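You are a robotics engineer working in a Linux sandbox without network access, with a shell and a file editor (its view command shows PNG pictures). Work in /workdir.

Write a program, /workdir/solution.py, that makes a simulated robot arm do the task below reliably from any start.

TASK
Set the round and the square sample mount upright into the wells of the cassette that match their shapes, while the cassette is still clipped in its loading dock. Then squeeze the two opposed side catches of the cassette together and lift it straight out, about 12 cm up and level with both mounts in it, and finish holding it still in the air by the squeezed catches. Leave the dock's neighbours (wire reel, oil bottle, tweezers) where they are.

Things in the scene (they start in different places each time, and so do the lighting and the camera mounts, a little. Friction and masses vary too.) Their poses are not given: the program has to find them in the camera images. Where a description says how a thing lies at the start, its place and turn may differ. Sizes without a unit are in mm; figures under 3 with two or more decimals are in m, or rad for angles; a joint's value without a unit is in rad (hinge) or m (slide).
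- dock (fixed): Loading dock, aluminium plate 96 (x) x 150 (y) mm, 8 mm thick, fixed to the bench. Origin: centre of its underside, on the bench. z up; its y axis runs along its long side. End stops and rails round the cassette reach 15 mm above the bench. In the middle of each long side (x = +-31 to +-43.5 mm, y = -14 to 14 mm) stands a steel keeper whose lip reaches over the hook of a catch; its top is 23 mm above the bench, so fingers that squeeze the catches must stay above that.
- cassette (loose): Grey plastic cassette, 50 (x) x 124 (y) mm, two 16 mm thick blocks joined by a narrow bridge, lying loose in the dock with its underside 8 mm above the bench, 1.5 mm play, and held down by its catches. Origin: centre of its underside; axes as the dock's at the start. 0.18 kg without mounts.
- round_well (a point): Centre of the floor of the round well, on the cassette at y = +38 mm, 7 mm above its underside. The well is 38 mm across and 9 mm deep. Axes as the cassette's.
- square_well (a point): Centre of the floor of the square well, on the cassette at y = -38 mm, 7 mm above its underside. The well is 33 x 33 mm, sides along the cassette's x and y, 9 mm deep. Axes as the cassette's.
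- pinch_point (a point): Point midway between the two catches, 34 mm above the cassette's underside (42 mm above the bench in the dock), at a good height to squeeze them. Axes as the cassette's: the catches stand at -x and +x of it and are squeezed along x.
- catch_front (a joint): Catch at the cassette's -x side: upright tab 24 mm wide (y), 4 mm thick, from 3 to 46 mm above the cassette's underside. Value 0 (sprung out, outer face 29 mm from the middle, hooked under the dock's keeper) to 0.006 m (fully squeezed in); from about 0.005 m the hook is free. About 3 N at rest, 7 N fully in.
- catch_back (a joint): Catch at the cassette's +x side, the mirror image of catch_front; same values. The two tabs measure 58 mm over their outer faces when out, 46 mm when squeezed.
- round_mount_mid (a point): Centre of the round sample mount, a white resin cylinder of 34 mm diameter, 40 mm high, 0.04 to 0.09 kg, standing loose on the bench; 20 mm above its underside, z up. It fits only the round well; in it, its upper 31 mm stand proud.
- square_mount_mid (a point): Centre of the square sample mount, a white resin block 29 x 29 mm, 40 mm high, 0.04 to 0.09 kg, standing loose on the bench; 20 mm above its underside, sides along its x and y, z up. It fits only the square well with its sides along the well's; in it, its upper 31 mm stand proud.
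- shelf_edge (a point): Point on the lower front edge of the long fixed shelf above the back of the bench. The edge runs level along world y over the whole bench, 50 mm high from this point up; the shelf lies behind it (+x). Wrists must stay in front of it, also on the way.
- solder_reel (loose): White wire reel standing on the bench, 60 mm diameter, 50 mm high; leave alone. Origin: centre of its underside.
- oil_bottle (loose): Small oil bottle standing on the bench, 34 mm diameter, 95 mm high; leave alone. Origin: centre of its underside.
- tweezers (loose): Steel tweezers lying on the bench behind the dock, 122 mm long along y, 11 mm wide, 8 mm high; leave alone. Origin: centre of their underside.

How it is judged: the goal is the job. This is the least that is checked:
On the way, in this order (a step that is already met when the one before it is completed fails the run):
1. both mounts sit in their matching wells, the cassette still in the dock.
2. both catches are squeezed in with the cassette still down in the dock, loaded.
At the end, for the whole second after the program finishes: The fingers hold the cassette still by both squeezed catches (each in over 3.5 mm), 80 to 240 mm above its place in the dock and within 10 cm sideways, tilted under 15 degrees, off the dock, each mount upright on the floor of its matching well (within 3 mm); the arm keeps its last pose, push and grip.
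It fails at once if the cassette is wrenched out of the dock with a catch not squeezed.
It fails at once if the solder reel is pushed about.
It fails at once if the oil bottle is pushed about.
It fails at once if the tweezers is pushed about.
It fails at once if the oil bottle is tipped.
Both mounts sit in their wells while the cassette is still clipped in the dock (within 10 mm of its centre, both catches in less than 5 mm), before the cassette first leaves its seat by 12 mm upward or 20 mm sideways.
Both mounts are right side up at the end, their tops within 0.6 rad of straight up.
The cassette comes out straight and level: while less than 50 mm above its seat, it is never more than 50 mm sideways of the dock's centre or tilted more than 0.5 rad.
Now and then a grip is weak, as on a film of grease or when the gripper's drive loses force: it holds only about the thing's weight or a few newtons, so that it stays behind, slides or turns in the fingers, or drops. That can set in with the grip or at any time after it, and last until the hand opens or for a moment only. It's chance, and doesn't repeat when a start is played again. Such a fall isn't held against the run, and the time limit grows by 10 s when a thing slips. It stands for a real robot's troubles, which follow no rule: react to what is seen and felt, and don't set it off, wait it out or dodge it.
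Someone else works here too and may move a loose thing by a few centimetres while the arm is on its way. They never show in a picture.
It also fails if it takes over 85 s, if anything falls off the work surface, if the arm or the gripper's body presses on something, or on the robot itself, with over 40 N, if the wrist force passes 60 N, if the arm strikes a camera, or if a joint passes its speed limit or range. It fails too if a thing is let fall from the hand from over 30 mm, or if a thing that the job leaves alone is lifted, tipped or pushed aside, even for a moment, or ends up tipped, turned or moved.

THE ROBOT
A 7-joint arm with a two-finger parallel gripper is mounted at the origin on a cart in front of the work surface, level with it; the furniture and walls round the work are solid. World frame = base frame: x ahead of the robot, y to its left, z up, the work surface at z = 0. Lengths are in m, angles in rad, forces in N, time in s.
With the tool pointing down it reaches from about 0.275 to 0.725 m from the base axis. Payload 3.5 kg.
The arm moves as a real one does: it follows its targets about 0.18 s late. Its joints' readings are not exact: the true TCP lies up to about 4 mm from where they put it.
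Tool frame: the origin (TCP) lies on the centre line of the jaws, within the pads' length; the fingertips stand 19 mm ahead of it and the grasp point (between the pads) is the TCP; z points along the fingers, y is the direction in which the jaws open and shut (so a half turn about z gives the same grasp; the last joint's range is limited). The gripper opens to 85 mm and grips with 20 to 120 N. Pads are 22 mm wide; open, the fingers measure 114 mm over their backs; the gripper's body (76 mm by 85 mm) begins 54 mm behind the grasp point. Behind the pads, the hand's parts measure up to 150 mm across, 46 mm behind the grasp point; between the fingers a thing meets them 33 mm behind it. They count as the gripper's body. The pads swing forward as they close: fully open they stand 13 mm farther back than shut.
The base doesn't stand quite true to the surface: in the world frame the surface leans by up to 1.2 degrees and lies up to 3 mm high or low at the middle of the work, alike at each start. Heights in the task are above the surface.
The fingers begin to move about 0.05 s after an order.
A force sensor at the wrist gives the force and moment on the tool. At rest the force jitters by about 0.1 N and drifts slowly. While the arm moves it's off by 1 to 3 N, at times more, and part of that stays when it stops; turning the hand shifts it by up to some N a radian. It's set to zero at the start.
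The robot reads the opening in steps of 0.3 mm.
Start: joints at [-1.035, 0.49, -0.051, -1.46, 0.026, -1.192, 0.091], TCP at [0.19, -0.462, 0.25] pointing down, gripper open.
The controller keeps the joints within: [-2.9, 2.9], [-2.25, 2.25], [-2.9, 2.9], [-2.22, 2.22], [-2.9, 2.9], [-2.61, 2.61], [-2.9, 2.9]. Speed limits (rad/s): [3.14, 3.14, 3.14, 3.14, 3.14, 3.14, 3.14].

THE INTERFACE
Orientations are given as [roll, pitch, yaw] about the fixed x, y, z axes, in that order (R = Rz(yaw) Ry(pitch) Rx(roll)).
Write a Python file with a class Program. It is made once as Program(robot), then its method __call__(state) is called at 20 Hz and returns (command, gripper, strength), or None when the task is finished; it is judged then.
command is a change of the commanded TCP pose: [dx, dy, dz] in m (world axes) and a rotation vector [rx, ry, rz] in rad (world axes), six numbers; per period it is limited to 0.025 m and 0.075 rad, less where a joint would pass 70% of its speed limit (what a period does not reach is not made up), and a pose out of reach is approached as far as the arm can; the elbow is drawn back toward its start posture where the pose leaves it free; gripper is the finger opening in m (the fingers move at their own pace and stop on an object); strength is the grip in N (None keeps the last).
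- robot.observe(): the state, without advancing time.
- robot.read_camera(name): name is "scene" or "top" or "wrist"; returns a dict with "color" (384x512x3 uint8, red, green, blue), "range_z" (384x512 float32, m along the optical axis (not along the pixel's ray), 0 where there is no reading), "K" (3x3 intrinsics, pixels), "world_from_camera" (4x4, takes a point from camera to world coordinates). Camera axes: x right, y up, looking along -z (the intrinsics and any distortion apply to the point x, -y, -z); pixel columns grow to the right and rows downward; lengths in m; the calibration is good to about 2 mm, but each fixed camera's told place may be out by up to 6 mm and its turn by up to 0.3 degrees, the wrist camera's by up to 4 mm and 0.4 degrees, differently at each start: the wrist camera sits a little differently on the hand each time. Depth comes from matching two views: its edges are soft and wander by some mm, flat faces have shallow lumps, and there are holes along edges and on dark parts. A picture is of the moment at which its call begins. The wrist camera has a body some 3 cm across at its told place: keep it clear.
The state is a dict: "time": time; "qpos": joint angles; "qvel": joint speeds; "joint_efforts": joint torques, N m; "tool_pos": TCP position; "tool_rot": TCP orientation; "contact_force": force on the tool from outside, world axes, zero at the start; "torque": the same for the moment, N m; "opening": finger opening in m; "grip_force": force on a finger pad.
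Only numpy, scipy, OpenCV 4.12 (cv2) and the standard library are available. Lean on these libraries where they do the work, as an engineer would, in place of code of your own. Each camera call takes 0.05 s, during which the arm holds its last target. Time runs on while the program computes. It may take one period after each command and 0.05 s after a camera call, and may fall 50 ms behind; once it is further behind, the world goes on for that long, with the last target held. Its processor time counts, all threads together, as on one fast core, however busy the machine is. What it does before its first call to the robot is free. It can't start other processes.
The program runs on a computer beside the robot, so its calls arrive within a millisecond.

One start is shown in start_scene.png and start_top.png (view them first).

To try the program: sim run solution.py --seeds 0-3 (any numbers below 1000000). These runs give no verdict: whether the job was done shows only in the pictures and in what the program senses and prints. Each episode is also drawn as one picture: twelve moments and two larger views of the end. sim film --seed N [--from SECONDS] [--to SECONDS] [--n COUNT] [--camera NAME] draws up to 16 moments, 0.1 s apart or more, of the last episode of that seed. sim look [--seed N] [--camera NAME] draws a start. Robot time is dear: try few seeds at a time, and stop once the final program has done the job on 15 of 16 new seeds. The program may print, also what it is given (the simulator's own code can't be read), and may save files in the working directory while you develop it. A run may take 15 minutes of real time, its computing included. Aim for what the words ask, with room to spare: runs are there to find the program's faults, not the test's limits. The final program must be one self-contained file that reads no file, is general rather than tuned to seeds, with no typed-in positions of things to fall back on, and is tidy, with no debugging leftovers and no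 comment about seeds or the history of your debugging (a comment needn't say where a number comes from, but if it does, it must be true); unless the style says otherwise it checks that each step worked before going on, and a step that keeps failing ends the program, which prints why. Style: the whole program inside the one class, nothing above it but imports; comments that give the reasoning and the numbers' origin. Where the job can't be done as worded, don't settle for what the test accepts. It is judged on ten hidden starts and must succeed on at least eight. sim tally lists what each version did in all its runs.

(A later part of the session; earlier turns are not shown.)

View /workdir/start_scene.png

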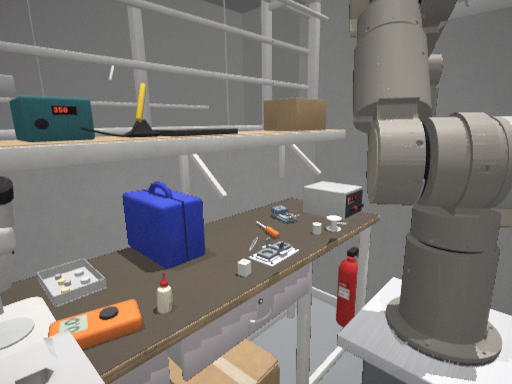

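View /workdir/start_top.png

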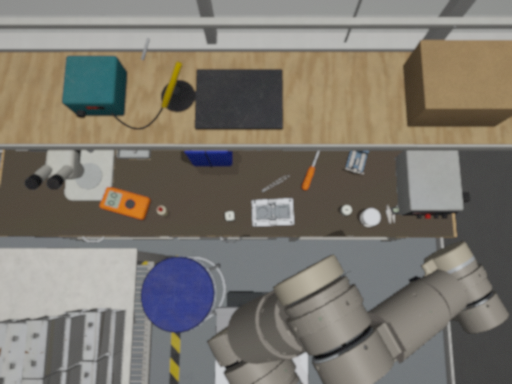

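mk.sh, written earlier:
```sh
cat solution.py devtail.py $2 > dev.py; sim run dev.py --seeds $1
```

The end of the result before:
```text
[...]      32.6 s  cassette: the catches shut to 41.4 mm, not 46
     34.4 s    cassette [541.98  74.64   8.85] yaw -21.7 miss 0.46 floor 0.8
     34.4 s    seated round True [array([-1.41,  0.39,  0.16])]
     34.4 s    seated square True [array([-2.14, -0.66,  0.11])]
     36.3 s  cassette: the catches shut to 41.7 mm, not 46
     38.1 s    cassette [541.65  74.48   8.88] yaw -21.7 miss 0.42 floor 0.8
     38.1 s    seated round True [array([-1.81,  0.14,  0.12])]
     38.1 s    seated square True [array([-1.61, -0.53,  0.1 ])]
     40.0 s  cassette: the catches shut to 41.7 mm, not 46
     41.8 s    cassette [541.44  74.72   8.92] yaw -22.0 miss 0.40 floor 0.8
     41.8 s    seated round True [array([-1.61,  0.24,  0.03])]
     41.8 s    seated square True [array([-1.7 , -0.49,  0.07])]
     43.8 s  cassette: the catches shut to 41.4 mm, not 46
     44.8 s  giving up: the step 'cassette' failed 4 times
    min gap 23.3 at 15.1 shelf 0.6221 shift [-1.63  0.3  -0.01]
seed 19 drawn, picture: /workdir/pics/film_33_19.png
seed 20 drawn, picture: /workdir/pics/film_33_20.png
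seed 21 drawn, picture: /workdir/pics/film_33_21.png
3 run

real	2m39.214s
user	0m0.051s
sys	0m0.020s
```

```bash
cd /workdir; cat > lg.py <<'E'
import sys,pickle,numpy as np
np.set_printoptions(precision=1,suppress=True,linewidth=170)
d=pickle.load(open(f'd/r_{sys.argv[1]}.pkl','rb'))
for a,b in zip(sys.argv[2::2],sys.argv[3::2]):
  for l in d['log']:
    if float(a)<=l['time']<=float(b): print('%.2f'%l['time'],l['tool'][:3,3]*1e3,(l['target']-l['tool'])[:3,3]*1e3,'F',l['contact_force'],'op %.1f g %.0f'%(l['opening']*1e3,l['grip_force']),l['slip'] and round(l['slip']*1e3,1))
  print()
E
python3 lg.py 73750 11.5 13.2 16.6 18.9 29.8 30.8 33.3 35; python3 lg.py 23956 15.2 17.3
```

```bash
cd /workdir; sim film --seed 20 --from 15.2 --to 17.6 --n 12 --camera wrist;  sim film --seed 19 --from 33.4 --to 34.6 --n 6 --camera wrist
```

```text
11.53 [492.  269.9  69.3] [-0.5  0.2 -0.4] F [-0.4  0.  -0. ] op 59.9 g 0 None
11.63 [491.8 269.8  69.2] [-0.3  0.3 -1. ] F [-0.2  0.1  0.1] op 59.9 g 0 None
11.68 [491.8 269.8  69.2] [-0.3  0.3 -2.5] F [-0.2  0.   0. ] op 59.9 g 0 None
11.73 [491.8 269.8  69.1] [-0.3  0.3 -5. ] F [-0.2  0.  -0.2] op 59.9 g 0 None
11.78 [491.8 269.8  68.9] [-0.3  0.3 -8.2] F [0.3 0.1 0. ] op 59.9 g 0 None
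11.83 [491.5 269.7  68.2] [ -0.1   0.3 -11.6] F [ 0.1 -0.4  0.3] op 59.9 g 0 None
11.88 [491.4 269.6  66.7] [  0.    0.4 -14.6] F [-0.5 -0.2  0.3] op 59.9 g 0 None
11.93 [491.6 269.7  64.4] [ -0.2   0.3 -16.8] F [-0.5 -0.2  0.6] op 59.9 g 0 None
11.98 [491.7 269.7  61.3] [ -0.4   0.2 -17.8] F [-0.7 -0.1  0.2] op 59.9 g 0 None
12.03 [491.6 269.7  57.5] [ -0.3   0.2 -17.5] F [-0.3 -0.2 -0.9] op 59.9 g 0 None
12.08 [491.5 269.7  53.3] [ -0.1   0.3 -15.8] F [-0.5  0.2 -0.3] op 59.9 g 0 None
12.13 [491.4 269.6  49. ] [ -0.    0.3 -13.1] F [0.1 0.  0.3] op 59.9 g 0 None
12.18 [491.1 269.5  45. ] [ 0.2  0.4 -9.7] F [-0.2 -0.5 -0.8] op 59.9 g 0 None
12.23 [490.9 269.4  41.5] [ 0.5  0.6 -6.3] F [ 0.  -0.4 -0.5] op 59.9 g 0 None
12.28 [490.6 269.2  38.7] [ 0.8  0.7 -3.6] F [-0.2 -0.  -0.8] op 59.9 g 0 None
12.33 [490.6 269.2  37. ] [ 0.8  0.7 -1.8] F [-0.4 -0.2 -0.4] op 59.9 g 0 None
12.38 [490.8 269.3  36.1] [ 0.5  0.6 -1. ] F [-0.3  0.1 -0.5] op 59.9 g 0 None
12.43 [491.2 269.4  35.8] [ 0.2  0.5 -0.7] F [-0.3  0.2 -0.4] op 59.9 g 0 None
12.48 [491.5 269.5  35.8] [-0.1  0.4 -0.6] F [ 0.1 -0.2 -0.3] op 59.9 g 0 None
12.53 [491.6 269.6  35.8] [-0.3  0.3 -0.6] F [-0.3 -0.   0. ] op 59.9 g 0 None
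12.58 [491.7 269.7  35.8] [-0.4  0.3 -0.6] F [-0.  -0.2 -0.2] op 59.9 g 0 None
12.63 [491.8 269.7  35.7] [-0.5  0.3 -0.6] F [-0.1 -0.1 -0.4] op 59.9 g 0 None
12.68 [491.9 269.7  35.6] [-0.6  0.2 -0.5] F [-0.2 -0.  -0.4] op 59.9 g 0 None
12.73 [492.  269.8  35.6] [-0.6  0.2 -0.4] F [-0.4  0.  -0.2] op 54.1 g 0 None
12.78 [492.1 269.8  35.5] [-0.7  0.2 -0.4] F [-0.3  0.1 -0.2] op 46.7 g 0 None
12.83 [492.  269.8  35.4] [-0.7  0.2 -0.3] F [-0.1 -0.  -0.1] op 39.3 g 0 None
12.88 [491.9 269.7  35.6] [-0.6  0.3 -0.4] F [-4.3 -2.4 18.6] op 32.5 g 50 None
12.93 [492.3 269.7  35.8] [-1.   0.2 -0.7] F [0.8 0.2 0.2] op 32.5 g 50 None
12.98 [492.3 269.7  35.7] [-0.9  0.2 -0.6] F [0.6 0.4 1. ] op 32.5 g 50 None
13.03 [492.2 269.7  35.7] [-0.9  0.2 -0.1] F [ 0.  -0.4  4.6] op 32.5 g 50 None
13.13 [492.2 269.7  35.7] [-0.9  0.2  2.6] F [ 0.6 -0.1  4.9] op 32.5 g 50 None
13.18 [492.2 269.7  35.7] [-0.9  0.2  8.5] F [0.9 0.1 4.8] op 32.5 g 50 None

16.63 [529.7  95.5  66.6] [-1.1  0.9 -1. ] F [-0.4  0.1 -0.8] op 32.5 g 50 0.7
16.73 [529.5  95.5  66.4] [-0.9  0.9 -1.7] F [ 0.   0.2 -0.5] op 32.5 g 50 0.7
16.78 [529.5  95.5  66.4] [-0.9  0.9 -2.4] F [-0.2  0.  -0.6] op 32.5 g 50 0.7
16.83 [529.4  95.5  66.2] [-0.8  0.9 -3. ] F [-0.6  0.1 -0.6] op 32.5 g 50 0.7
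16.88 [529.3  95.5  66. ] [-0.8  0.8 -3.4] F [-0.4 -0.  -0.5] op 32.5 g 50 0.7
16.93 [529.2  95.7  65.3] [-0.6  0.7 -3.5] F [-0.2  0.2 -0.4] op 32.5 g 50 0.7
17.03 [528.8  95.9  63.7] [-0.2  0.4 -2.5] F [-0.2 -0.1 -0.9] op 32.5 g 50 0.7
17.08 [528.7  96.   63.1] [-0.1  0.3 -2.5] F [-0.3 -0.  -0.7] op 32.5 g 50 0.7
17.13 [528.7  96.1  62.6] [-0.1  0.3 -2.6] F [-0.2  0.1 -0.6] op 32.5 g 50 0.7
17.18 [528.8  96.   62.1] [-0.2  0.4 -2.7] F [ 0.1  0.1 -0.6] op 32.5 g 50 0.7
17.23 [528.8  95.9  61.6] [-0.2  0.4 -2.8] F [-0.2 -0.1 -0.8] op 32.5 g 50 0.7
17.33 [528.7  95.9  60.4] [-0.1  0.4 -2.2] F [-0.4 -0.  -0.9] op 32.5 g 50 0.7
17.38 [528.7  95.9  59.9] [-0.1  0.4 -2.3] F [-0.6 -0.1 -1. ] op 32.5 g 50 0.7
17.43 [528.7  95.9  59.5] [-0.1  0.4 -2.5] F [-0.4  0.  -0.7] op 32.5 g 50 0.7
17.48 [528.8  95.9  59.1] [-0.2  0.4 -2.7] F [-0.2 -0.1 -0.6] op 32.5 g 50 0.7
17.53 [528.8  95.9  58.6] [-0.2  0.4 -2.7] F [ 0.   0.1 -0.7] op 32.5 g 50 0.7
17.63 [528.7  95.9  57.4] [-0.1  0.4 -2.2] F [-0.1 -0.1 -1. ] op 32.5 g 50 0.7
17.68 [528.7  95.9  56.9] [-0.1  0.4 -2.3] F [-0.2 -0.2 -0.9] op 32.5 g 50 0.7
17.73 [528.7  95.9  56.5] [-0.1  0.4 -2.5] F [-0.3 -0.2 -0.6] op 32.5 g 50 0.7
17.78 [528.8  95.9  56.1] [-0.2  0.4 -2.7] F [-0.3 -0.1 -0.7] op 32.5 g 50 0.7
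17.83 [528.8  95.9  55.5] [-0.2  0.4 -2.7] F [-0.2 -0.2 -0.6] op 32.5 g 50 0.7
17.93 [528.7  95.9  54.4] [-0.1  0.4 -2.2] F [-0.2  0.  -0.6] op 32.5 g 50 0.7
17.98 [528.7  95.9  53.9] [-0.1  0.4 -2.3] F [-0.2 -0.1 -0.7] op 32.5 g 50 0.7
18.03 [528.7  95.9  53.5] [-0.1  0.4 -2.5] F [-0.1 -0.1 -0.5] op 32.5 g 50 0.7
18.08 [528.8  95.9  53.1] [-0.2  0.4 -2.6] F [-0.1 -0.2 -0.5] op 32.5 g 50 0.7
18.13 [528.8  95.9  52.5] [-0.2  0.4 -2.7] F [-0.2 -0.1 -0.8] op 32.5 g 50 0.7
18.23 [528.7  95.9  51.4] [-0.1  0.4 -2.2] F [-0.2 -0.2 -1. ] op 32.5 g 50 0.7
18.28 [528.7  95.9  50.9] [0. 0. 0.] F [-1.8  0.3  8.7] op 32.5 g 51 0.7
18.33 [528.9  95.9  50.9] [-0.2  0.   0. ] F [-2.7 -0.1  9.7] op 32.5 g 51 None
18.38 [528.9  95.9  50.9] [-0.2  0.   0. ] F [-3.9  0.3 11.8] op 32.5 g 51 None
18.43 [528.8  95.9  50.4] [-0.2  0.1  0.6] F [ 0.5  0.1 -0.1] op 38.3 g 0 None
18.48 [528.6  95.7  50.3] [0.1 0.3 0.7] F [-0.6 -0.2 -0.4] op 45.7 g 0 None
18.53 [529.1  95.6  50.7] [-0.4  0.3  0.3] F [ 0.1 -0.3  0.7] op 52.8 g 0 None
18.58 [528.7  95.6  50.4] [-0.1  0.3  0.5] F [-0.2 -0.3 -0.3] op 53.9 g 0 None
18.63 [528.7  95.5  50.3] [-0.   0.4  0.6] F [-0.4 -0.4 -0.5] op 54.1 g 0 None
18.68 [529.   95.5  50.6] [-0.3  0.4  0.4] F [-0.  -0.1  0.1] op 54.1 g 0 None
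18.73 [528.8  95.5  50.5] [-0.2  0.4  1.1] F [-0.1 -0.2 -0.1] op 54.1 g 0 None
18.78 [528.7  95.5  50.4] [-0.1  0.5  4.4] F [-0.3  0.1 -0.3] op 54.1 g 0 None
18.83 [528.8  95.4  50.5] [-0.1  0.5 10.9] F [ 0.  -0.3 -0. ] op 54.1 g 0 None
18.88 [528.3  95.5  50.5] [ 0.4  0.4 20.3] F [ 0.2  0.2 -0.4] op 54.1 g 0 None

29.83 [499.4  24.   53.8] [-0.1  0.4 -2.2] F [ 0.2 -0.2 -0.5] op 28.0 g 50 0.8
29.88 [499.3  24.   53.4] [-0.1  0.4 -2.3] F [-0.1 -0.  -0.7] op 28.0 g 50 0.8
29.93 [499.4  24.   53. ] [-0.1  0.4 -2.5] F [ 0.1 -0.2 -0.6] op 28.0 g 50 0.8
29.98 [499.4  24.   52.5] [-0.2  0.4 -2.7] F [-0.1 -0.3 -0.7] op 28.0 g 50 0.8
30.03 [499.4  24.   52. ] [-0.2  0.4 -2.6] F [ 0.  -0.2 -0.7] op 28.0 g 50 0.8
30.13 [499.6  24.   51.3] [0. 0. 0.] F [-1.5  1.   7.9] op 28.0 g 51 0.8
30.18 [499.6  24.   51.3] [-0.  -0.   0.1] F [-3.5  2.7 15.9] op 28.0 g 52 None
30.23 [499.7  24.   51.3] [-0.  -0.   0.1] F [-3.7  2.7 16.7] op 28.0 g 52 None
30.28 [499.6  23.9  50.6] [-0.   0.1  0.8] F [ 0.7  0.3 -0.3] op 34.1 g 0 None
30.33 [499.3  23.6  50.3] [0.3 0.4 1. ] F [-0.7 -0.4 -0.5] op 41.2 g 0 None
30.38 [499.9  23.6  50.8] [-0.3  0.4  0.6] F [ 0.3 -0.1  0.9] op 48.0 g 0 None
30.43 [499.6  23.5  50.5] [-0.   0.5  0.9] F [-0.5 -0.4 -0.4] op 49.1 g 0 None
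30.48 [499.6  23.5  50.3] [0.  0.5 1.1] F [-0.4 -0.4 -0.1] op 49.1 g 0 None
30.53 [499.9  23.5  50.5] [-0.3  0.5  0.8] F [ 0.1 -0.1  0.2] op 49.1 g 0 None
30.58 [499.8  23.5  50.5] [-0.2  0.5  1.4] F [-0.2 -0.2 -0.1] op 49.1 g 0 None
30.63 [499.5  23.5  50.5] [0.1 0.5 4.6] F [-0.3 -0.2 -0. ] op 49.1 g 0 None
30.68 [499.5  23.4  50.8] [ 0.2  0.5 11.1] F [-0.2 -0.2 -0.1] op 49.1 g 0 None
30.73 [499.3  23.5  51.2] [ 0.3  0.5 20. ] F [ 0.  -0.  -0.4] op 49.1 g 0 None
30.78 [498.8  23.4  52.4] [ 0.8  0.6 29.1] F [ 0.  -0.3 -0.9] op 49.1 g 0 None

33.33 [515.9  60.4  70. ] [ -1.4   0.7 -17.4] F [-0.1 -0.4  0.2] op 76.0 g 0 None
33.38 [516.7  60.9  67. ] [ -2.1   0.3 -17.9] F [ 0.4 -0.3  0.2] op 76.0 g 0 None
33.43 [516.8  61.2  63.2] [ -2.3  -0.1 -16.8] F [0.5 0.  0.2] op 76.0 g 0 None
33.48 [516.2  61.2  58.9] [ -1.6  -0.1 -14.2] F [ 0.2 -0.7  0. ] op 76.0 g 0 None
33.53 [515.3  61.1  54.6] [ -0.8  -0.  -10.6] F [-0.3  0.  -0.2] op 76.0 g 0 None
33.58 [514.8  61.1  50.9] [-0.2 -0.  -7.1] F [ 0.  -0.1 -0.1] op 76.0 g 0 None
33.63 [514.5  61.2  48.1] [ 0.  -0.  -4.2] F [-0.1 -0.2 -0.4] op 76.0 g 0 None
33.68 [514.4  61.   46.2] [ 0.1  0.1 -2.3] F [-0.1 -0.6 -0.3] op 76.0 g 0 None
33.73 [514.6  60.8  45.2] [-0.   0.3 -1.3] F [-0.4 -0.  -0.5] op 76.0 g 0 None
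33.78 [514.7  60.8  44.8] [-0.2  0.3 -0.9] F [-0.3  0.  -0.2] op 76.0 g 0 None
33.83 [514.9  60.8  44.6] [-0.4  0.3 -0.8] F [-0.1  0.   0.1] op 76.0 g 0 None
33.88 [515.   60.7  44.6] [-0.5  0.4 -0.7] F [-0.1 -0.   0.1] op 76.0 g 0 None
33.93 [515.1  60.7  44.6] [-1.1  0.8 -1.4] F [-0.1 -0.1 -0. ] op 76.0 g 0 None
33.98 [515.   60.7  44.5] [-1.   0.9 -1.3] F [-0.1 -0.2  0.3] op 76.0 g 0 None
34.03 [515.   60.6  44.4] [-1.   0.9 -1.2] F [-0.2 -0.  -0.1] op 76.0 g 0 None
34.08 [514.9  60.7  44.1] [-0.9  0.8 -1. ] F [-0.1 -0.1 -0.1] op 70.2 g 0 None
34.13 [514.6  60.7  43.8] [-0.6  0.9 -0.6] F [-0.2 -0.1  0.2] op 63.1 g 0 None
34.18 [514.3  60.6  43.6] [-0.4  1.  -0.4] F [-1.2  0.   6.2] op 56.0 g 4 None
34.23 [514.8  60.4  44.1] [-0.8  1.1 -0.9] F [-1.1 -0.6 11.4] op 48.3 g 6 None
34.28 [515.3  60.4  45.7] [-1.4  1.2 -2.5] F [-12.5   0.5  36.2] op 42.0 g 67 None
34.33 [515.8  60.4  45.6] [-1.9  1.2 -2.5] F [-11.2   1.6  66.6] op 41.4 g 83 None
34.38 [515.8  60.3  45.8] [-1.8  1.2 -2.6] F [-6.   2.3 41.3] op 41.4 g 76 None
34.43 [515.8  60.4  45.7] [-1.8  1.2 -2.6] F [-7.6  0.8 49.7] op 41.4 g 79 None
34.48 [515.8  60.3  45.7] [-1.8  1.2 -2.6] F [-8.5  2.6 54.4] op 41.4 g 80 None
34.53 [515.8  60.3  45.7] [-1.8  1.2 -2.6] F [-6.7  0.8 48.3] op 41.4 g 78 None
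34.58 [514.8  60.6  43.7] [-0.8  1.  -0.5] F [-0.5  1.4 11.4] op 47.5 g 6 None
34.63 [514.1  60.7  43. ] [-0.1  0.9  0.2] F [-0.7  0.1 -3.4] op 54.6 g 4 None
34.68 [514.3  60.9  43.2] [-0.3  0.7 -0. ] F [-0.   0.   0.2] op 62.0 g 0 None
34.73 [514.2  60.7  43.1] [-0.2  0.8  0. ] F [-0.4 -0.3 -0.1] op 69.2 g 0 None
34.78 [514.1  60.5  43. ] [-0.1  1.   0.1] F [-0.2 -0.8  0. ] op 75.2 g 0 None
34.83 [514.2  60.8  43.1] [-0.2  0.8  0. ] F [-0.3 -0.2  0.2] op 76.0 g 0 None
34.88 [514.2  60.8  43.1] [-0.2  0.7  0. ] F [-0.1  0.1 -0.1] op 76.0 g 0 None
34.93 [514.1  60.6  43.1] [-0.2  0.9  0.1] F [-0.3 -0.1 -0.3] op 76.0 g 0 None
34.98 [514.2  60.6  43.1] [-0.2  0.9  0.5] F [-0.1 -0.2 -0.1] op 76.0 g 0 None

15.22 [527.1 128.2 106.1] [ 0.1 -3.6 -2.2] F [ 0.4 -0.1 -0.4] op 32.5 g 50 0.8
15.27 [527.  128.2 106.1] [ 0.1 -8.7 -6.4] F [ 0.1 -0.  -0.6] op 32.5 g 50 0.8
15.37 [526.7 127.3 105.7] [  0.4 -15.2 -12.1] F [ 0.1  0.2 -0.2] op 32.5 g 50 0.8
15.42 [526.9 126.1 105.3] [  0.2 -22.7 -18.9] F [ 0.1  0.5 -0.3] op 32.5 g 50 0.8
15.47 [527.9 124.1 104.4] [ -0.8 -29.6 -25.1] F [0.2 1.4 0.9] op 32.5 g 50 0.8
15.52 [528.6 119.9 101.3] [ -1.6 -32.8 -28.1] F [0.3 1.7 0.7] op 32.5 g 50 0.8
15.57 [528.6 113.2  95.9] [ -1.6 -31.2 -26.9] F [ 0.4  1.4 -0.6] op 32.5 g 50 0.8
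15.67 [527.2  97.1  82.8] [ -0.2 -17.5 -15.7] F [ 0.9 -1.5 -1.8] op 32.5 g 50 0.8
15.72 [526.5  90.8  77.8] [  0.5 -11.6 -11. ] F [-0.3 -1.2 -1.9] op 32.5 g 50 0.8
15.77 [526.6  87.   74.3] [ 0.4 -7.8 -7.5] F [ 0.2 -0.3 -0.8] op 32.5 g 50 0.8
15.82 [526.9  83.9  71.4] [ 0.1 -4.7 -4.6] F [ 0.4  0.3 -1.5] op 32.5 g 50 0.8
15.87 [526.9  81.4  69.4] [ 0.  -2.3 -2.6] F [ 0.1 -0.3 -1.2] op 32.5 g 50 0.8
15.97 [527.1  80.   67.9] [-0.1 -0.8 -1.1] F [ 0.  -0.2 -0.4] op 32.5 g 50 0.8
16.02 [527.2  80.   67.7] [-0.2 -0.8 -0.9] F [ 0.  -0.  -0.7] op 32.5 g 50 0.8
16.07 [527.3  80.   67.6] [-0.3 -0.8 -0.9] F [ 0.2  0.1 -0.7] op 32.5 g 50 0.8
16.12 [527.3  80.   67.5] [-0.7 -1.7 -1.5] F [ 0.2  0.2 -0.4] op 32.5 g 50 0.8
16.17 [527.3  80.   67.4] [-0.6 -1.6 -2.2] F [ 0.2  0.2 -0.7] op 33.5 g 10 0.8
16.27 [527.1  79.6  66.9] [-0.5 -1.3 -2.5] F [ 0.4  0.  -1.1] op 32.5 g 37 0.8
16.32 [526.9  79.2  66.5] [-0.3 -0.8 -2.8] F [-0.2  0.1 -0.6] op 31.9 g 51 0.8
16.37 [526.8  78.8  66.1] [-0.2 -0.5 -3.1] F [ 0.3 -0.2 -0.8] op 31.9 g 51 0.8
16.42 [526.8  78.7  65.4] [-0.1 -0.3 -3.1] F [ 0.2 -0.6 -0.7] op 31.9 g 51 0.8
16.47 [526.7  78.6  64.7] [-0.1 -0.3 -3.8] F [ 0.  -0.1 -0.9] op 31.9 g 51 None
16.57 [526.6  78.6  63.3] [ 0.1 -0.3 -3.7] F [ 0.4 -0.1 -0.5] op 31.9 g 51 None
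16.62 [526.5  78.6  62.7] [ 0.1 -0.2 -4.4] F [ 0.3  0.1 -0.6] op 31.9 g 51 None
16.67 [526.7  78.6  62.1] [-0.  -0.2 -5. ] F [ 0.5  0.2 -0.4] op 31.9 g 51 None
16.72 [526.8  78.5  61.2] [-0.1 -0.2 -5.2] F [ 0.4  0.2 -0.5] op 31.9 g 51 None
16.77 [526.7  78.5  60. ] [-0.1 -0.2 -5.1] F [ 0.1  0.1 -0.5] op 31.9 g 51 None
16.82 [526.6  78.5  58.8] [-0.  -0.2 -4.9] F [ 0.2 -0.2 -0.5] op 31.9 g 51 None
16.87 [526.6  78.7  57.9] [0. 0. 0.] F [-4.5  0.5 18. ] op 31.9 g 53 None
16.92 [527.   78.7  57.8] [-0.4  0.   0.1] F [-5.9 -0.4 28.2] op 31.9 g 54 None
16.97 [527.   78.6  57.8] [-0.4  0.1  0.1] F [-7.1  1.2 31.7] op 31.9 g 54 None
17.02 [527.   78.7  56.6] [-0.3  0.   1.3] F [0.9 0.2 0.5] op 38.0 g 0 None
17.07 [525.9  78.7  55.8] [0.7 0.  2.1] F [-1.1 -0.3 -0.5] op 45.4 g 0 None
17.12 [526.9  78.7  56.8] [-0.2  0.   1.1] F [ 0.7 -0.2  1.3] op 52.8 g 0 None
17.17 [526.5  78.7  56.5] [0.1 0.  1.4] F [0.2 0.2 0.6] op 60.2 g 0 None
17.22 [525.9  78.5  56. ] [0.7 0.2 1.9] F [-0.4 -0.2 -0.3] op 67.3 g 0 None
17.27 [526.3  78.4  56.6] [0.3 0.4 1.3] F [ 0.5 -0.3  0.5] op 74.2 g 0 None
```

```text
picture: /workdir/pics/part_0_20.png
picture: /workdir/pics/part_1_19.png
```

View /workdir/pics/part_0_20.png

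View /workdir/pics/part_1_19.png

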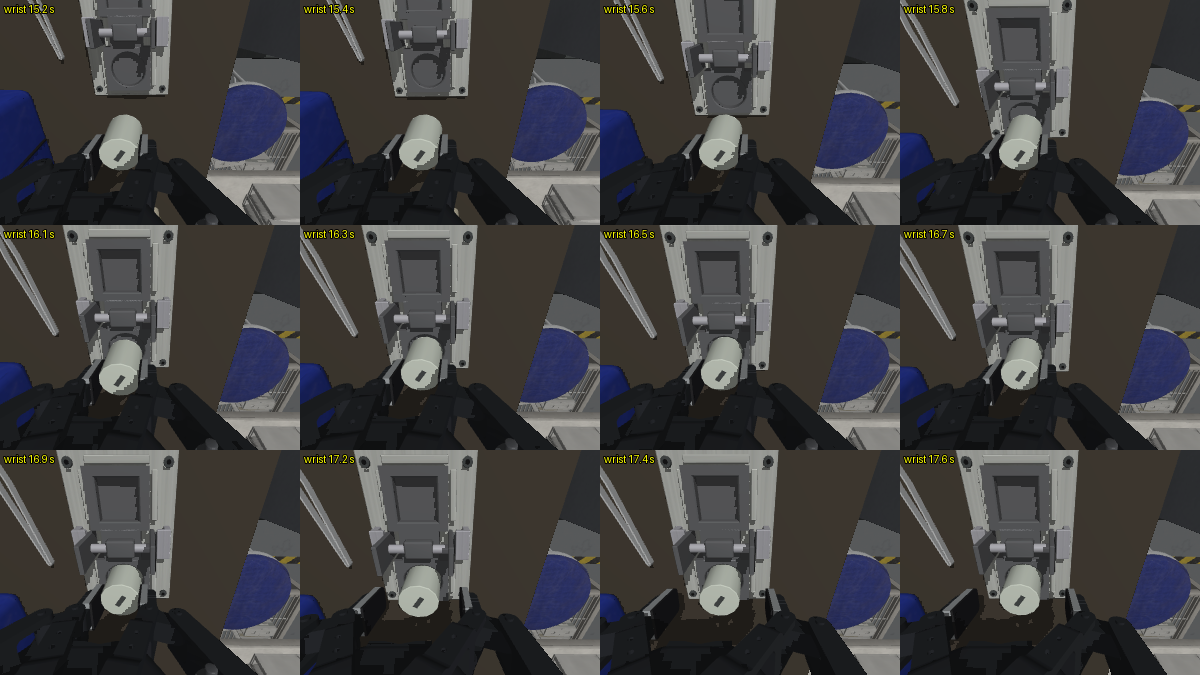

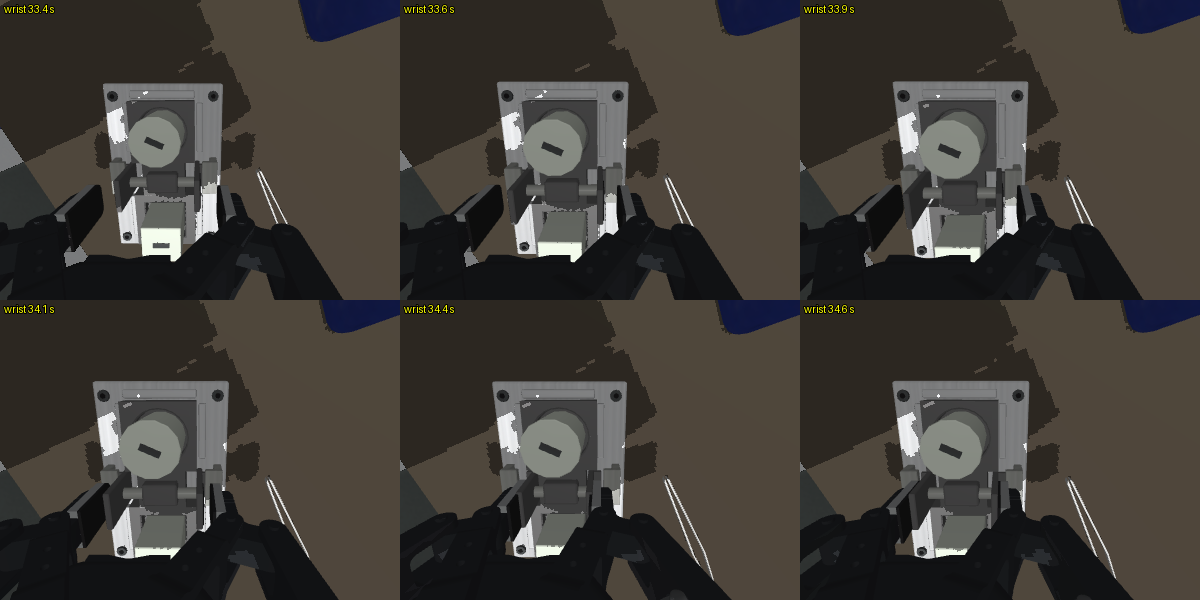

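```bash
cd /workdir; cat > solution.py <<'E'
from collections import Counter
from types import SimpleNamespace

import cv2
import numpy as np
from scipy.optimize import least_squares
from scipy.spatial.transform import Rotation


class Program:
    """Seats both sample mounts in the docked cassette, then lifts the cassette by its catches.

    The job is one generator that yields a command per control period. All poses are 4x4 matrices in
    the bench frame: the world frame, turned and lifted so that the bench is its plane z = 0. Parts
    are found by their shape in the wrist camera's depth, which shadows and lighting do not change.
    """

    class Setback(Exception):
        """A step did not work; the message says why."""

    TICK = 0.05  # control period
    TRIES = 5  # failures of one step that end the program

    # Sizes from the task. A mount's frame is at its centre, the cassette's on its underside.
    WIDTH = {"round": 0.034, "square": 0.029}
    MOUNT_HEIGHT = 0.040
    WELL_Y = {"round": 0.038, "square": -0.038}
    WELL_FLOOR = 0.007
    CASSETTE_TOP = 0.016
    LIFT = 0.12
    # In depth pictures every face of the dock stands 2 mm less above the visible bench top than the
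    # task says, so that top is taken to lie 2 mm above the surface that things stand on.
    MAT = 0.002

    # Over ten times the loaded cassette's weight and five times the catches' 7 N.
    GRIP = 40.0
    # Opening beyond a mount's width: 13 mm a side on the way down, 10 mm a side to let go.
    REACH_ROOM, RELEASE_ROOM = 0.026, 0.020

    # Joint axes, and the offset from each joint to the next, fitted to the arm's own joint and TCP
    # readings. The controller's pull on the elbow (share per period, joints 2 to 6) was fitted likewise.
    AXES = np.array([[0, 0, 1], [0, 1, 0], [0, 0, 1], [0, -1, 0], [0, 0, 1], [0, -1, 0], [0, 0, 1.0]])
    LINKS = np.array([[0, 0, 0.3447], [0, 0.1194, 0.4167], [0, 0, 0], [0, -0.0993, 0.3311],
                      [0, 0, 0], [0, -0.0761, 0.3421], [0, 0, 0]])
    ELBOW_PULL = 0.033 * np.array([0, 1, 1, 1, 1, 1, 0])
    JOINT_RANGE = np.array([2.9, 2.25, 2.9, 2.22, 2.9, 2.61, 2.9])

    # Height map of what stands on the bench, covering the arm's reach in front of the cart.
    CELL = 0.002
    MAP_CORNER = np.array([0.30, -0.70])
    MAP_SHAPE = (230, 700)

    def __init__(self, robot):
        self.robot = robot
        self.state = None
        self.target = None  # commanded tool pose
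        self.jaws = 0.085  # commanded opening
        self.home = None  # start posture, toward which the controller draws the elbow
        self.bench = np.eye(4)  # world from bench frame
        self.shelf_x = None
        self.camera_shift = np.zeros(3)  # correction to the wrist camera's told place, tool axes
        self.heights = np.zeros(self.MAP_SHAPE, np.float32)
        self.bare = np.zeros(self.MAP_SHAPE, np.uint8)  # cells where the bench top itself was seen
        self.backdrop = None  # the first height map, without the mounts
        self.seat = None  # the cassette's pose in the dock
        self.poses = {}  # last known pose of "round", "square" and "cassette"
        self.astray = set()  # those that have to be searched for before they are gripped
        self.seated = set()  # mounts seen in their wells
        self.load = None  # what the fingers hold
        self.steps = self._job()

    def __call__(self, state):
        self.state = state
        try:
            return next(self.steps), self.jaws, self.GRIP
        except StopIteration:
            self._say("done: holding the loaded cassette by its catches")
        except self.Setback as why:
            self._say(f"giving up: {why}")
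        return None

    def _say(self, text):
        print(f"{self.state['time']:5.1f} s  {text}")

    # ---------------------------------------------------------------- the job

    def _job(self):
        """Always works on the first thing left to do, so a mount that falls out is seated again."""
        yield from self._survey()
        order = sorted(self.WIDTH, key=lambda kind: self._apart(self.poses[kind], self.target))
        failures = Counter()
        while True:
            kind = next((kind for kind in order if kind not in self.seated), "cassette")
            try:
                if kind == "cassette":
                    return (yield from self._lift_cassette())
                yield from self._seat_mount(kind)
            except self.Setback as why:
                self._say(f"{kind}: {why}")
                failures[kind] += 1
                if self.load is not None:
                    raise self.Setback(f"{kind}: cannot put it down, and letting go would drop it")
                if failures[kind] == self.TRIES:
                    raise self.Setback(f"{kind}: failed {self.TRIES} times")
                self.astray.add(kind)
                yield from self._let_go(kind)

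    def _survey(self):
        """Maps the reachable strip of bench from four overlapping wrist views and finds the parts."""
        self.home = np.array(self.state["qpos"])
        self.shelf_x = self._find_shelf()
        self.target = self._tool()
        shots = []
        for y in (-0.33, -0.11, 0.11, 0.33):
            yield from self._move(self._overlook(y))
            yield from self._settle()
            self.target = self._tool()  # the arm starts some mm off its target; at rest after a move they agree
            shots.append(self._shoot())
        self._calibrate_camera(shots)
        self._level_bench(shots)
        self.target = self._tool(shots[-1].state)
        views = [self._interpret(shot) for shot in shots]
        self.seat = self.poses["cassette"] = self._find_cassette(views)
        # Every place is seen within 0.55 rad of the vertical once; more slanted views blur the shape.
        sightings = [s for view in views for s in self._standing_mounts(view) if s.slant < 0.55]
        square = max(sightings, key=lambda s: s.squareness, default=None)
        others = [s for s in sightings if self._apart(s.pose, square.pose) > 0.06]
        if not others:
            raise self.Setback("two mounts are not to be seen on the bench")
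        self.poses.update(square=square.pose, round=min(others, key=lambda s: s.squareness).pose)
        self.backdrop = self.heights.copy()
        for sighting in sightings:
            self._erase(self.backdrop, sighting.pose)

    def _overlook(self, y):
        """Pose from which the camera, tilted 0.28 rad on the hand, looks about straight down on the
        strip between the bench's front and the shelf."""
        return self._pose([self.shelf_x - 0.185, y, 0.19], pitch=-0.25) @ self._pose(roll=np.pi)

    def _seat_mount(self, kind):
        if kind in self.astray:
            yield from self._search_mount(kind)
        if kind not in self.seated:
            plan = yield from self._pick(kind)
            in_well = yield from self._deliver(kind, plan)
            yield from self._let_go(kind)
            view = yield from self._look()
            if not in_well:
                raise self.Setback("put it down on the bench for a fresh grip")
            if not self._is_seated(kind, view):
                raise self.Setback("it is not upright on the floor of its well")
        self.seated.add(kind)
        self.poses[kind] = self._well(kind)
        self._say(f"{kind}: in its well")

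    def _pick(self, kind):
        """Grips a mount. Someone may move it meanwhile, so it is looked at again from 75 mm above the
        grasp and once more with the fingertips just above it."""
        for _ in range(self.TRIES):
            plan = self._plan_transfer(kind)
            self.jaws = self.WIDTH[kind] + self.REACH_ROOM
            yield from self._travel(self._off_shelf(self._raised(plan.pick, 0.075)))
            if self._relocate(kind, (yield from self._look())) > 0.008:
                continue
            plan = self._plan_transfer(kind, turn_price=1.0)
            yield from self._travel(self._raised(plan.pick, 0.036), margin=0.002, berth=0.002)
            if self._relocate(kind, (yield from self._look())) < 0.004:
                break
        else:
            raise self.Setback("it does not stay in one place")
        plan.pick[:3, 3] = (self.poses[kind] @ plan.grip)[:3, 3]
        yield from self._move(plan.pick, speed=0.035, limit=5.0)
        yield from self._squeeze(self.WIDTH[kind], self.WIDTH[kind])
        # The pads give about 1.5 mm under the grip.
        if not -0.0035 < self.state["opening"] - self.WIDTH[kind] < 0.001:
            raise self.Setback(f"the fingers shut to {self.state['opening'] * 1e3:.1f} mm")
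        self._erase(self.heights, self.poses[kind])
        self._watch_load(kind, np.linalg.inv(plan.grip), self._shoot())
        return plan

    def _deliver(self, kind, plan):
        """Carries the held mount to its well, or to the bench if the plan says so or the grip proves
        weak while the well is still far. Returns whether it went into the well."""
        spot, sighted = plan.spot, False
        for attempt in range(2 * self.TRIES):
            try:
                if spot is not None:
                    yield from self._put_down(spot, hover=0.008)
                    return False
                if not sighted:
                    yield from self._sight_well(kind, plan.turn)
                    sighted = True
                rest = self._well(kind) @ plan.turn
                short = yield from self._put_down(rest, hover=0.014)  # 5 mm above the 9 mm deep well
                if short < 0.004:
                    return True
                sighted = False
                raise self.Setback(f"it stopped {short * 1e3:.1f} mm above the well's floor")
            except self.Setback as why:
                self._say(f"{kind}: {why}")
            yield from self._regauge()
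            if spot is None and (self._apart(self.poses[kind], self._well(kind)) > 0.09 or attempt > 3):
                spot = self._nearest_rest(kind)
        raise self.Setback("it keeps slipping or catching")

    def _sight_well(self, kind, turn):
        """Measures the well and the held mount in one picture, so that errors in the camera's place and
        the joints' readings cancel. The hand stops 50 mm short so that the mount does not hide the well."""
        place = self._well(kind) @ turn @ np.linalg.inv(self.load.pose)
        stand_off = self._raised(place, 0.025)
        stand_off[:2, 3] -= 0.05 * place[:2, 0] / np.linalg.norm(place[:2, 0])
        yield from self._travel(self._off_shelf(stand_off), descend=False)
        view = yield from self._look()
        self.poses["cassette"] = self._fit_cassette(view, self.poses["cassette"]).pose
        self._watch_load(kind, self._fit_held(view.shot), view.shot)

    def _put_down(self, rest, hover):
        """Brings the load to `hover` above the pose `rest` and lowers it until it touches.
        Returns how far above `rest` it stopped."""
        place = rest @ np.linalg.inv(self.load.pose)
        now = self.target @ self.load.pose
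        if self.load.kind == "cassette" or self._apart(now, rest) < 0.004:
            # Already over its place: lifting a load that is slipping would only invite a fall.
            above = self._raised(place, np.clip(now[2, 3] - rest[2, 3], 0, hover))
            yield from self._move(above)
        else:
            above = self._raised(place, hover)
            yield from self._travel(above, margin=0.004, berth=0.004)
        yield from self._home_in(above)
        yield from self._lower(place[2, 3] - 0.003)
        self.poses[self.load.kind] = self._tool() @ self.load.pose
        return self._tool()[2, 3] - place[2, 3]

    def _lift_cassette(self):
        if "cassette" in self.astray:
            yield from self._search_cassette()
        self.jaws = 0.076  # 9 mm clear of each catch
        pinch = self._plan_pinch()
        # From 30 mm short of the catches the camera sees both mounts past the hand.
        over = self._raised(self.poses["cassette"] @ pinch, 0.06)
        over[:2, 3] -= 0.03 * over[:2, 0]
        yield from self._travel(self._off_shelf(over))
        view = yield from self._look()
        self.poses["cassette"] = self._fit_cassette(view, self.poses["cassette"]).pose
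        for kind in self.WIDTH:
            if not self._is_seated(kind, view):
                self.seated.discard(kind)
                self.astray.add(kind)
                raise self.Setback(f"the {kind} mount is not in its well")
        grasp = self.poses["cassette"] @ pinch
        yield from self._move(self._raised(grasp, 0.032))
        yield from self._move(grasp, speed=0.035, limit=5.0)
        yield from self._home_in(grasp)
        yield from self._squeeze(0.058, 0.046)
        # Both catches are fully in at 46 mm; pads and end stops give a few mm more.
        if not 0.040 < self.state["opening"] < 0.0465:
            raise self.Setback(f"the catches shut to {self.state['opening'] * 1e3:.1f} mm")
        self._watch_load("cassette", np.linalg.inv(self._tool()) @ self.poses["cassette"], self._shoot())
        try:
            # Slowly past the keepers: a pull of three times the weight means that a hook has caught.
            yield from self._move(self._raised(self.target, 0.018), speed=0.02, limit=11.0)
            yield from self._move(self._raised(self.seat, self.LIFT) @ np.linalg.inv(self.load.pose), speed=0.08)
            yield from self._settle()
            self._check_load(look=True)
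        except self.Setback as why:
            self._say(f"cassette: {why}")
            yield from self._return_cassette()
            raise self.Setback("put it back for a fresh grip")

    def _return_cassette(self):
        for _ in range(2 * self.TRIES):
            yield from self._regauge()
            try:
                # It goes slowly from 20 mm up, as hooks that have sprung out would land on the keepers.
                yield from self._put_down(self.seat, hover=0.02)
            except self.Setback as why:
                self._say(f"cassette: {why}")
            else:
                self.load = None
                return
        raise self.Setback("it keeps slipping or catching")

    def _let_go(self, kind):
        """Opens only as far as needed, as neighbours may be close, and rises clear."""
        self.load = None
        self.jaws = max(self.jaws, 0.076 if kind == "cassette" else self.WIDTH[kind] + self.RELEASE_ROOM)
        yield from self._await_fingers()
        if self.target[2, 3] < 0.10:
            yield from self._move(self._raised(self.target, 0.105 - self.target[2, 3]), limit=30.0)

    def _search_mount(self, kind):
        """Finds a mount that was dropped or moved: in its well, standing, or fallen over."""
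        y = self.poses[kind][1, 3]
        for offset in (0.0, 0.16, -0.16):
            yield from self._travel(self._overlook(np.clip(y + offset, -0.38, 0.38)))
            view = yield from self._look()
            seated = self._is_seated(kind, view)
            pose = self._well(kind) if seated else self._find_stray(kind, view)
            if pose is not None:
                break
        else:
            raise self.Setback("it is nowhere to be seen")
        if abs(pose[2, 2]) < 0.7:
            # A mount on its side shows an end face only to a camera set off along its axis.
            along = pose[:2, 2] / np.linalg.norm(pose[:2, 2]) * np.sign(pose[0, 2])
            eye = self._pose([*(pose[:2, 3] - 0.1 * along), 0.11], roll=np.pi,
                             yaw=np.arctan2(along[1], along[0]) - np.copysign(np.pi / 2, along[1]))
            eye[:2, 3] -= 0.04 * eye[:2, 0] + 0.025 * eye[:2, 1]
            yield from self._travel(self._off_shelf(eye))
            view = yield from self._look()
            pose = self._refit_stray(kind, view, pose)
        self.poses[kind] = self._top_end_up(pose, view)
        self.astray.discard(kind)
        if seated and self.poses[kind][2, 2] > 0:
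            self.seated.add(kind)

    def _search_cassette(self):
        """After a slip the cassette may lie high or askew on its dock."""
        yield from self._travel(self._overlook(self.seat[1, 3]))
        view = yield from self._look()
        local = self._within(self.seat, view.points)
        points = view.points[view.solid & (self._box_distance(local[..., :2], [0.024, 0.075]) < 0)
                             & (local[..., 2] > 0.01)]
        if len(points) < 300:
            raise self.Setback("it is no longer on its dock")
        starts = [self.seat @ self._pose([0, 0, z], roll=roll) for z in (0, 0.006, 0.012) for roll in (0, -0.15, 0.15)]
        pose = self._fit_solid("cassette", points, starts).pose
        # The play in the dock is below what this view resolves in tilt, so a near match means seated.
        if np.abs(pose - self.seat)[:3, :3].max() < 0.05 and abs(pose[2, 3] - self.seat[2, 3]) < 0.003:
            pose = self.seat
        self.poses["cassette"] = pose
        self.astray.discard("cassette")

    # ---------------------------------------------------------------- poses

    @staticmethod
    def _pose(xyz=(0, 0, 0), roll=0.0, pitch=0.0, yaw=0.0):
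        pose = np.eye(4)
        pose[:3, :3] = Rotation.from_euler("xyz", [roll, pitch, yaw]).as_matrix()
        pose[:3, 3] = xyz
        return pose

    @staticmethod
    def _raised(pose, height):
        pose = pose.copy()
        pose[2, 3] += height
        return pose

    @staticmethod
    def _apart(a, b):
        return np.linalg.norm(a[:2, 3] - b[:2, 3])

    @staticmethod
    def _within(pose, points):
        """The points in the frame of the pose."""
        pose = pose.astype(points.dtype)
        return (points - pose[:3, 3]) @ pose[:3, :3]

    @staticmethod
    def _tilt(tool):
        """Angle of tool poses from pointing straight down."""
        return np.arccos(np.clip(-tool[..., 2, 2], -1, 1))

    @staticmethod
    def _heading(tool):
        """Turn of tool poses about the vertical, with their tilt taken out."""
        return np.arctan2(tool[..., 0, 1] + tool[..., 1, 0], tool[..., 0, 0] - tool[..., 1, 1])

    def _tool(self, state=None):
        state = state or self.state
        return np.linalg.inv(self.bench) @ self._pose(state["tool_pos"], *state["tool_rot"])

    def _well(self, kind):
        """Pose of a mount seated in its well."""
        return self.poses["cassette"] @ self._in_cassette(kind)

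    def _in_cassette(self, kind):
        return self._pose([0, self.WELL_Y[kind], self.WELL_FLOOR + self.MOUNT_HEIGHT / 2])

    def _unpack(self, tool):
        """A tool pose as position, tilt about x and y, and heading."""
        axis = np.array([tool[1, 2], -tool[0, 2]])
        return np.r_[tool[:3, 3], axis * self._tilt(tool) / max(np.linalg.norm(axis), 1e-9), self._heading(tool)]

    def _path(self, goal, share, bow=0.0):
        """Tool poses at the given shares of the way from the target to the goal. Blending tilt and heading
        separately keeps the wrist from swinging round, and the last joint from passing through its stop.
        `bow` leans the wrist toward the robot midway."""
        start = self._unpack(self.target)
        v = start + np.outer(share, self._unpack(goal) - start)
        zero = np.zeros(len(v))
        tilt = Rotation.from_rotvec(np.c_[v[:, 3], v[:, 4] - bow * np.sin(np.pi * share), zero])
        poses = np.tile(np.eye(4), (len(v), 1, 1))
        poses[:, :3, :3] = (tilt * Rotation.from_euler("xyz", np.c_[zero + np.pi, zero, v[:, 5]])).as_matrix()
        poses[:, :3, 3] = v[:, :3]
        return poses

    # ---------------------------------------------------------------- keeping the wrist off the shelf

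    def _arm(self, q):
        """For rows of joint angles: TCP, tool axes, Jacobian and the gap to the shelf, in world axes."""
        turns = Rotation.from_rotvec((q[:, :, None] * self.AXES).reshape(-1, 3)).as_matrix().reshape(-1, 7, 3, 3)
        frame, point, axes, origins = np.eye(3), np.zeros((len(q), 3)), [], []
        for i in range(7):
            frame = frame @ turns[:, i]
            axes.append(frame @ self.AXES[i])
            origins.append(point)
            point = point + frame @ self.LINKS[i]
        frame = frame * [-1, -1, 1]
        axes, origins = np.stack(axes, 1), np.stack(origins, 1)
        jacobian = np.concatenate([np.cross(axes, point[:, None] - origins), axes], 2).transpose(0, 2, 1)
        # The wrist is level with the shelf during a grasp. In the fixed cameras' depth it is a drum of 51 mm
        # radius along joint 6, reaching 145 mm to the left of the tool's axis and 33 mm to the right.
        left = -axes[:, 5, 0]
        wrist = (point[:, 0] - self.LINKS[5, 2] * frame[:, 0, 2]
                 + np.maximum(0.145 * left, -0.033 * left) + 0.051 * np.sqrt(1 - left ** 2))
        # Tall things under the shelf are out of the survey's view, so the camera (at its told place on the
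        # hand, 20 mm radius allowed) may go at most 30 mm under it.
        camera = point[:, 0] + frame[:, 0] @ [0.071, 0.025, -0.124] + 0.02
        return point, frame, jacobian, self.shelf_x - np.maximum(wrist, camera - 0.03)

    def _follow(self, q, poses, ticks):
        """Predicts the joints after the controller has gone to the poses and pulled the elbow for `ticks`."""
        point, frame, jacobian, _ = self._arm(q)
        poses = self.bench @ poses
        turn = Rotation.from_matrix(poses[:, :3, :3] @ frame.transpose(0, 2, 1)).as_rotvec()
        error = np.c_[poses[:, :3, 3] - point, turn][..., None]
        pull = (ticks * self.ELBOW_PULL * (self.home - q))[..., None]
        across = jacobian.transpose(0, 2, 1)
        step = pull + across @ np.linalg.solve(jacobian @ across + 1e-5 * np.eye(6), error - jacobian @ pull)
        return q + step[..., 0] / np.maximum(1, np.abs(step).max(1) / 0.4)

    def _shelf_gap(self, poses):
        """Gap to the shelf with the arm at rest in each pose; -1 where a pose is out of reach."""
        q = np.tile(self.home, (len(poses), 1))
        q[:, 0] = np.arctan2(poses[:, 1, 3], poses[:, 0, 3])
        q[:, 6] = q[:, 0] - self._heading(poses)
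        for ticks in [15] * 14 + [0] * 2:
            q = self._follow(q, poses, ticks)
        point, frame, _, gap = self._arm(q)
        usable = np.linalg.norm(point - (self.bench @ poses)[:, :3, 3], axis=1) < 0.002
        usable &= (np.abs(q) < self.JOINT_RANGE - 0.15).all(1) & (q[:, 5] < -0.2)  # joint 6 is singular at 0
        usable &= np.abs(point[:, 1] - self.LINKS[5, 2] * frame[:, 1, 2]) < 0.5  # wrist over surveyed bench
        return np.where(usable, gap, -1.0)

    def _off_shelf(self, pose):
        """A viewing pose need not be exact, so it is drawn back to leave 25 mm to the shelf."""
        gap = self._shelf_gap(pose[None])[0]
        pose = pose.copy()
        if gap > -1:
            pose[0, 3] -= max(0.025 - gap, 0)
        return pose

    def _shelf_safe_timing(self, goal, duration):
        """Turning the hand swings the elbow, and with it the wrist drum. Rehearses the move and returns
        the quickest duration and least bow that keep the wrist as clear as it is at the move's ends."""
        share = self._ease(20)
        bows = np.array([0.0, 0.08, 0.16, 0.24])
        paths = np.stack([self._path(goal, share, bow) for bow in bows], 1)
        start = np.tile(self.state["qpos"], (len(bows), 1))
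        first_gap = self._arm(start)[3]
        wanted = min(0.02, first_gap[0] - 0.002, self._shelf_gap(goal[None])[0] - 0.005)
        for stretched in duration * np.array([1.0, 1.4, 2.0]):
            q, least = start, first_gap
            for poses in paths:
                q = self._follow(q, poses, stretched / self.TICK / len(share))
                least = np.minimum(least, self._arm(q)[3])
            if least.max() > wanted:
                return stretched, bows[np.argmax(least > wanted)]
        return stretched, bows[least.argmax()]

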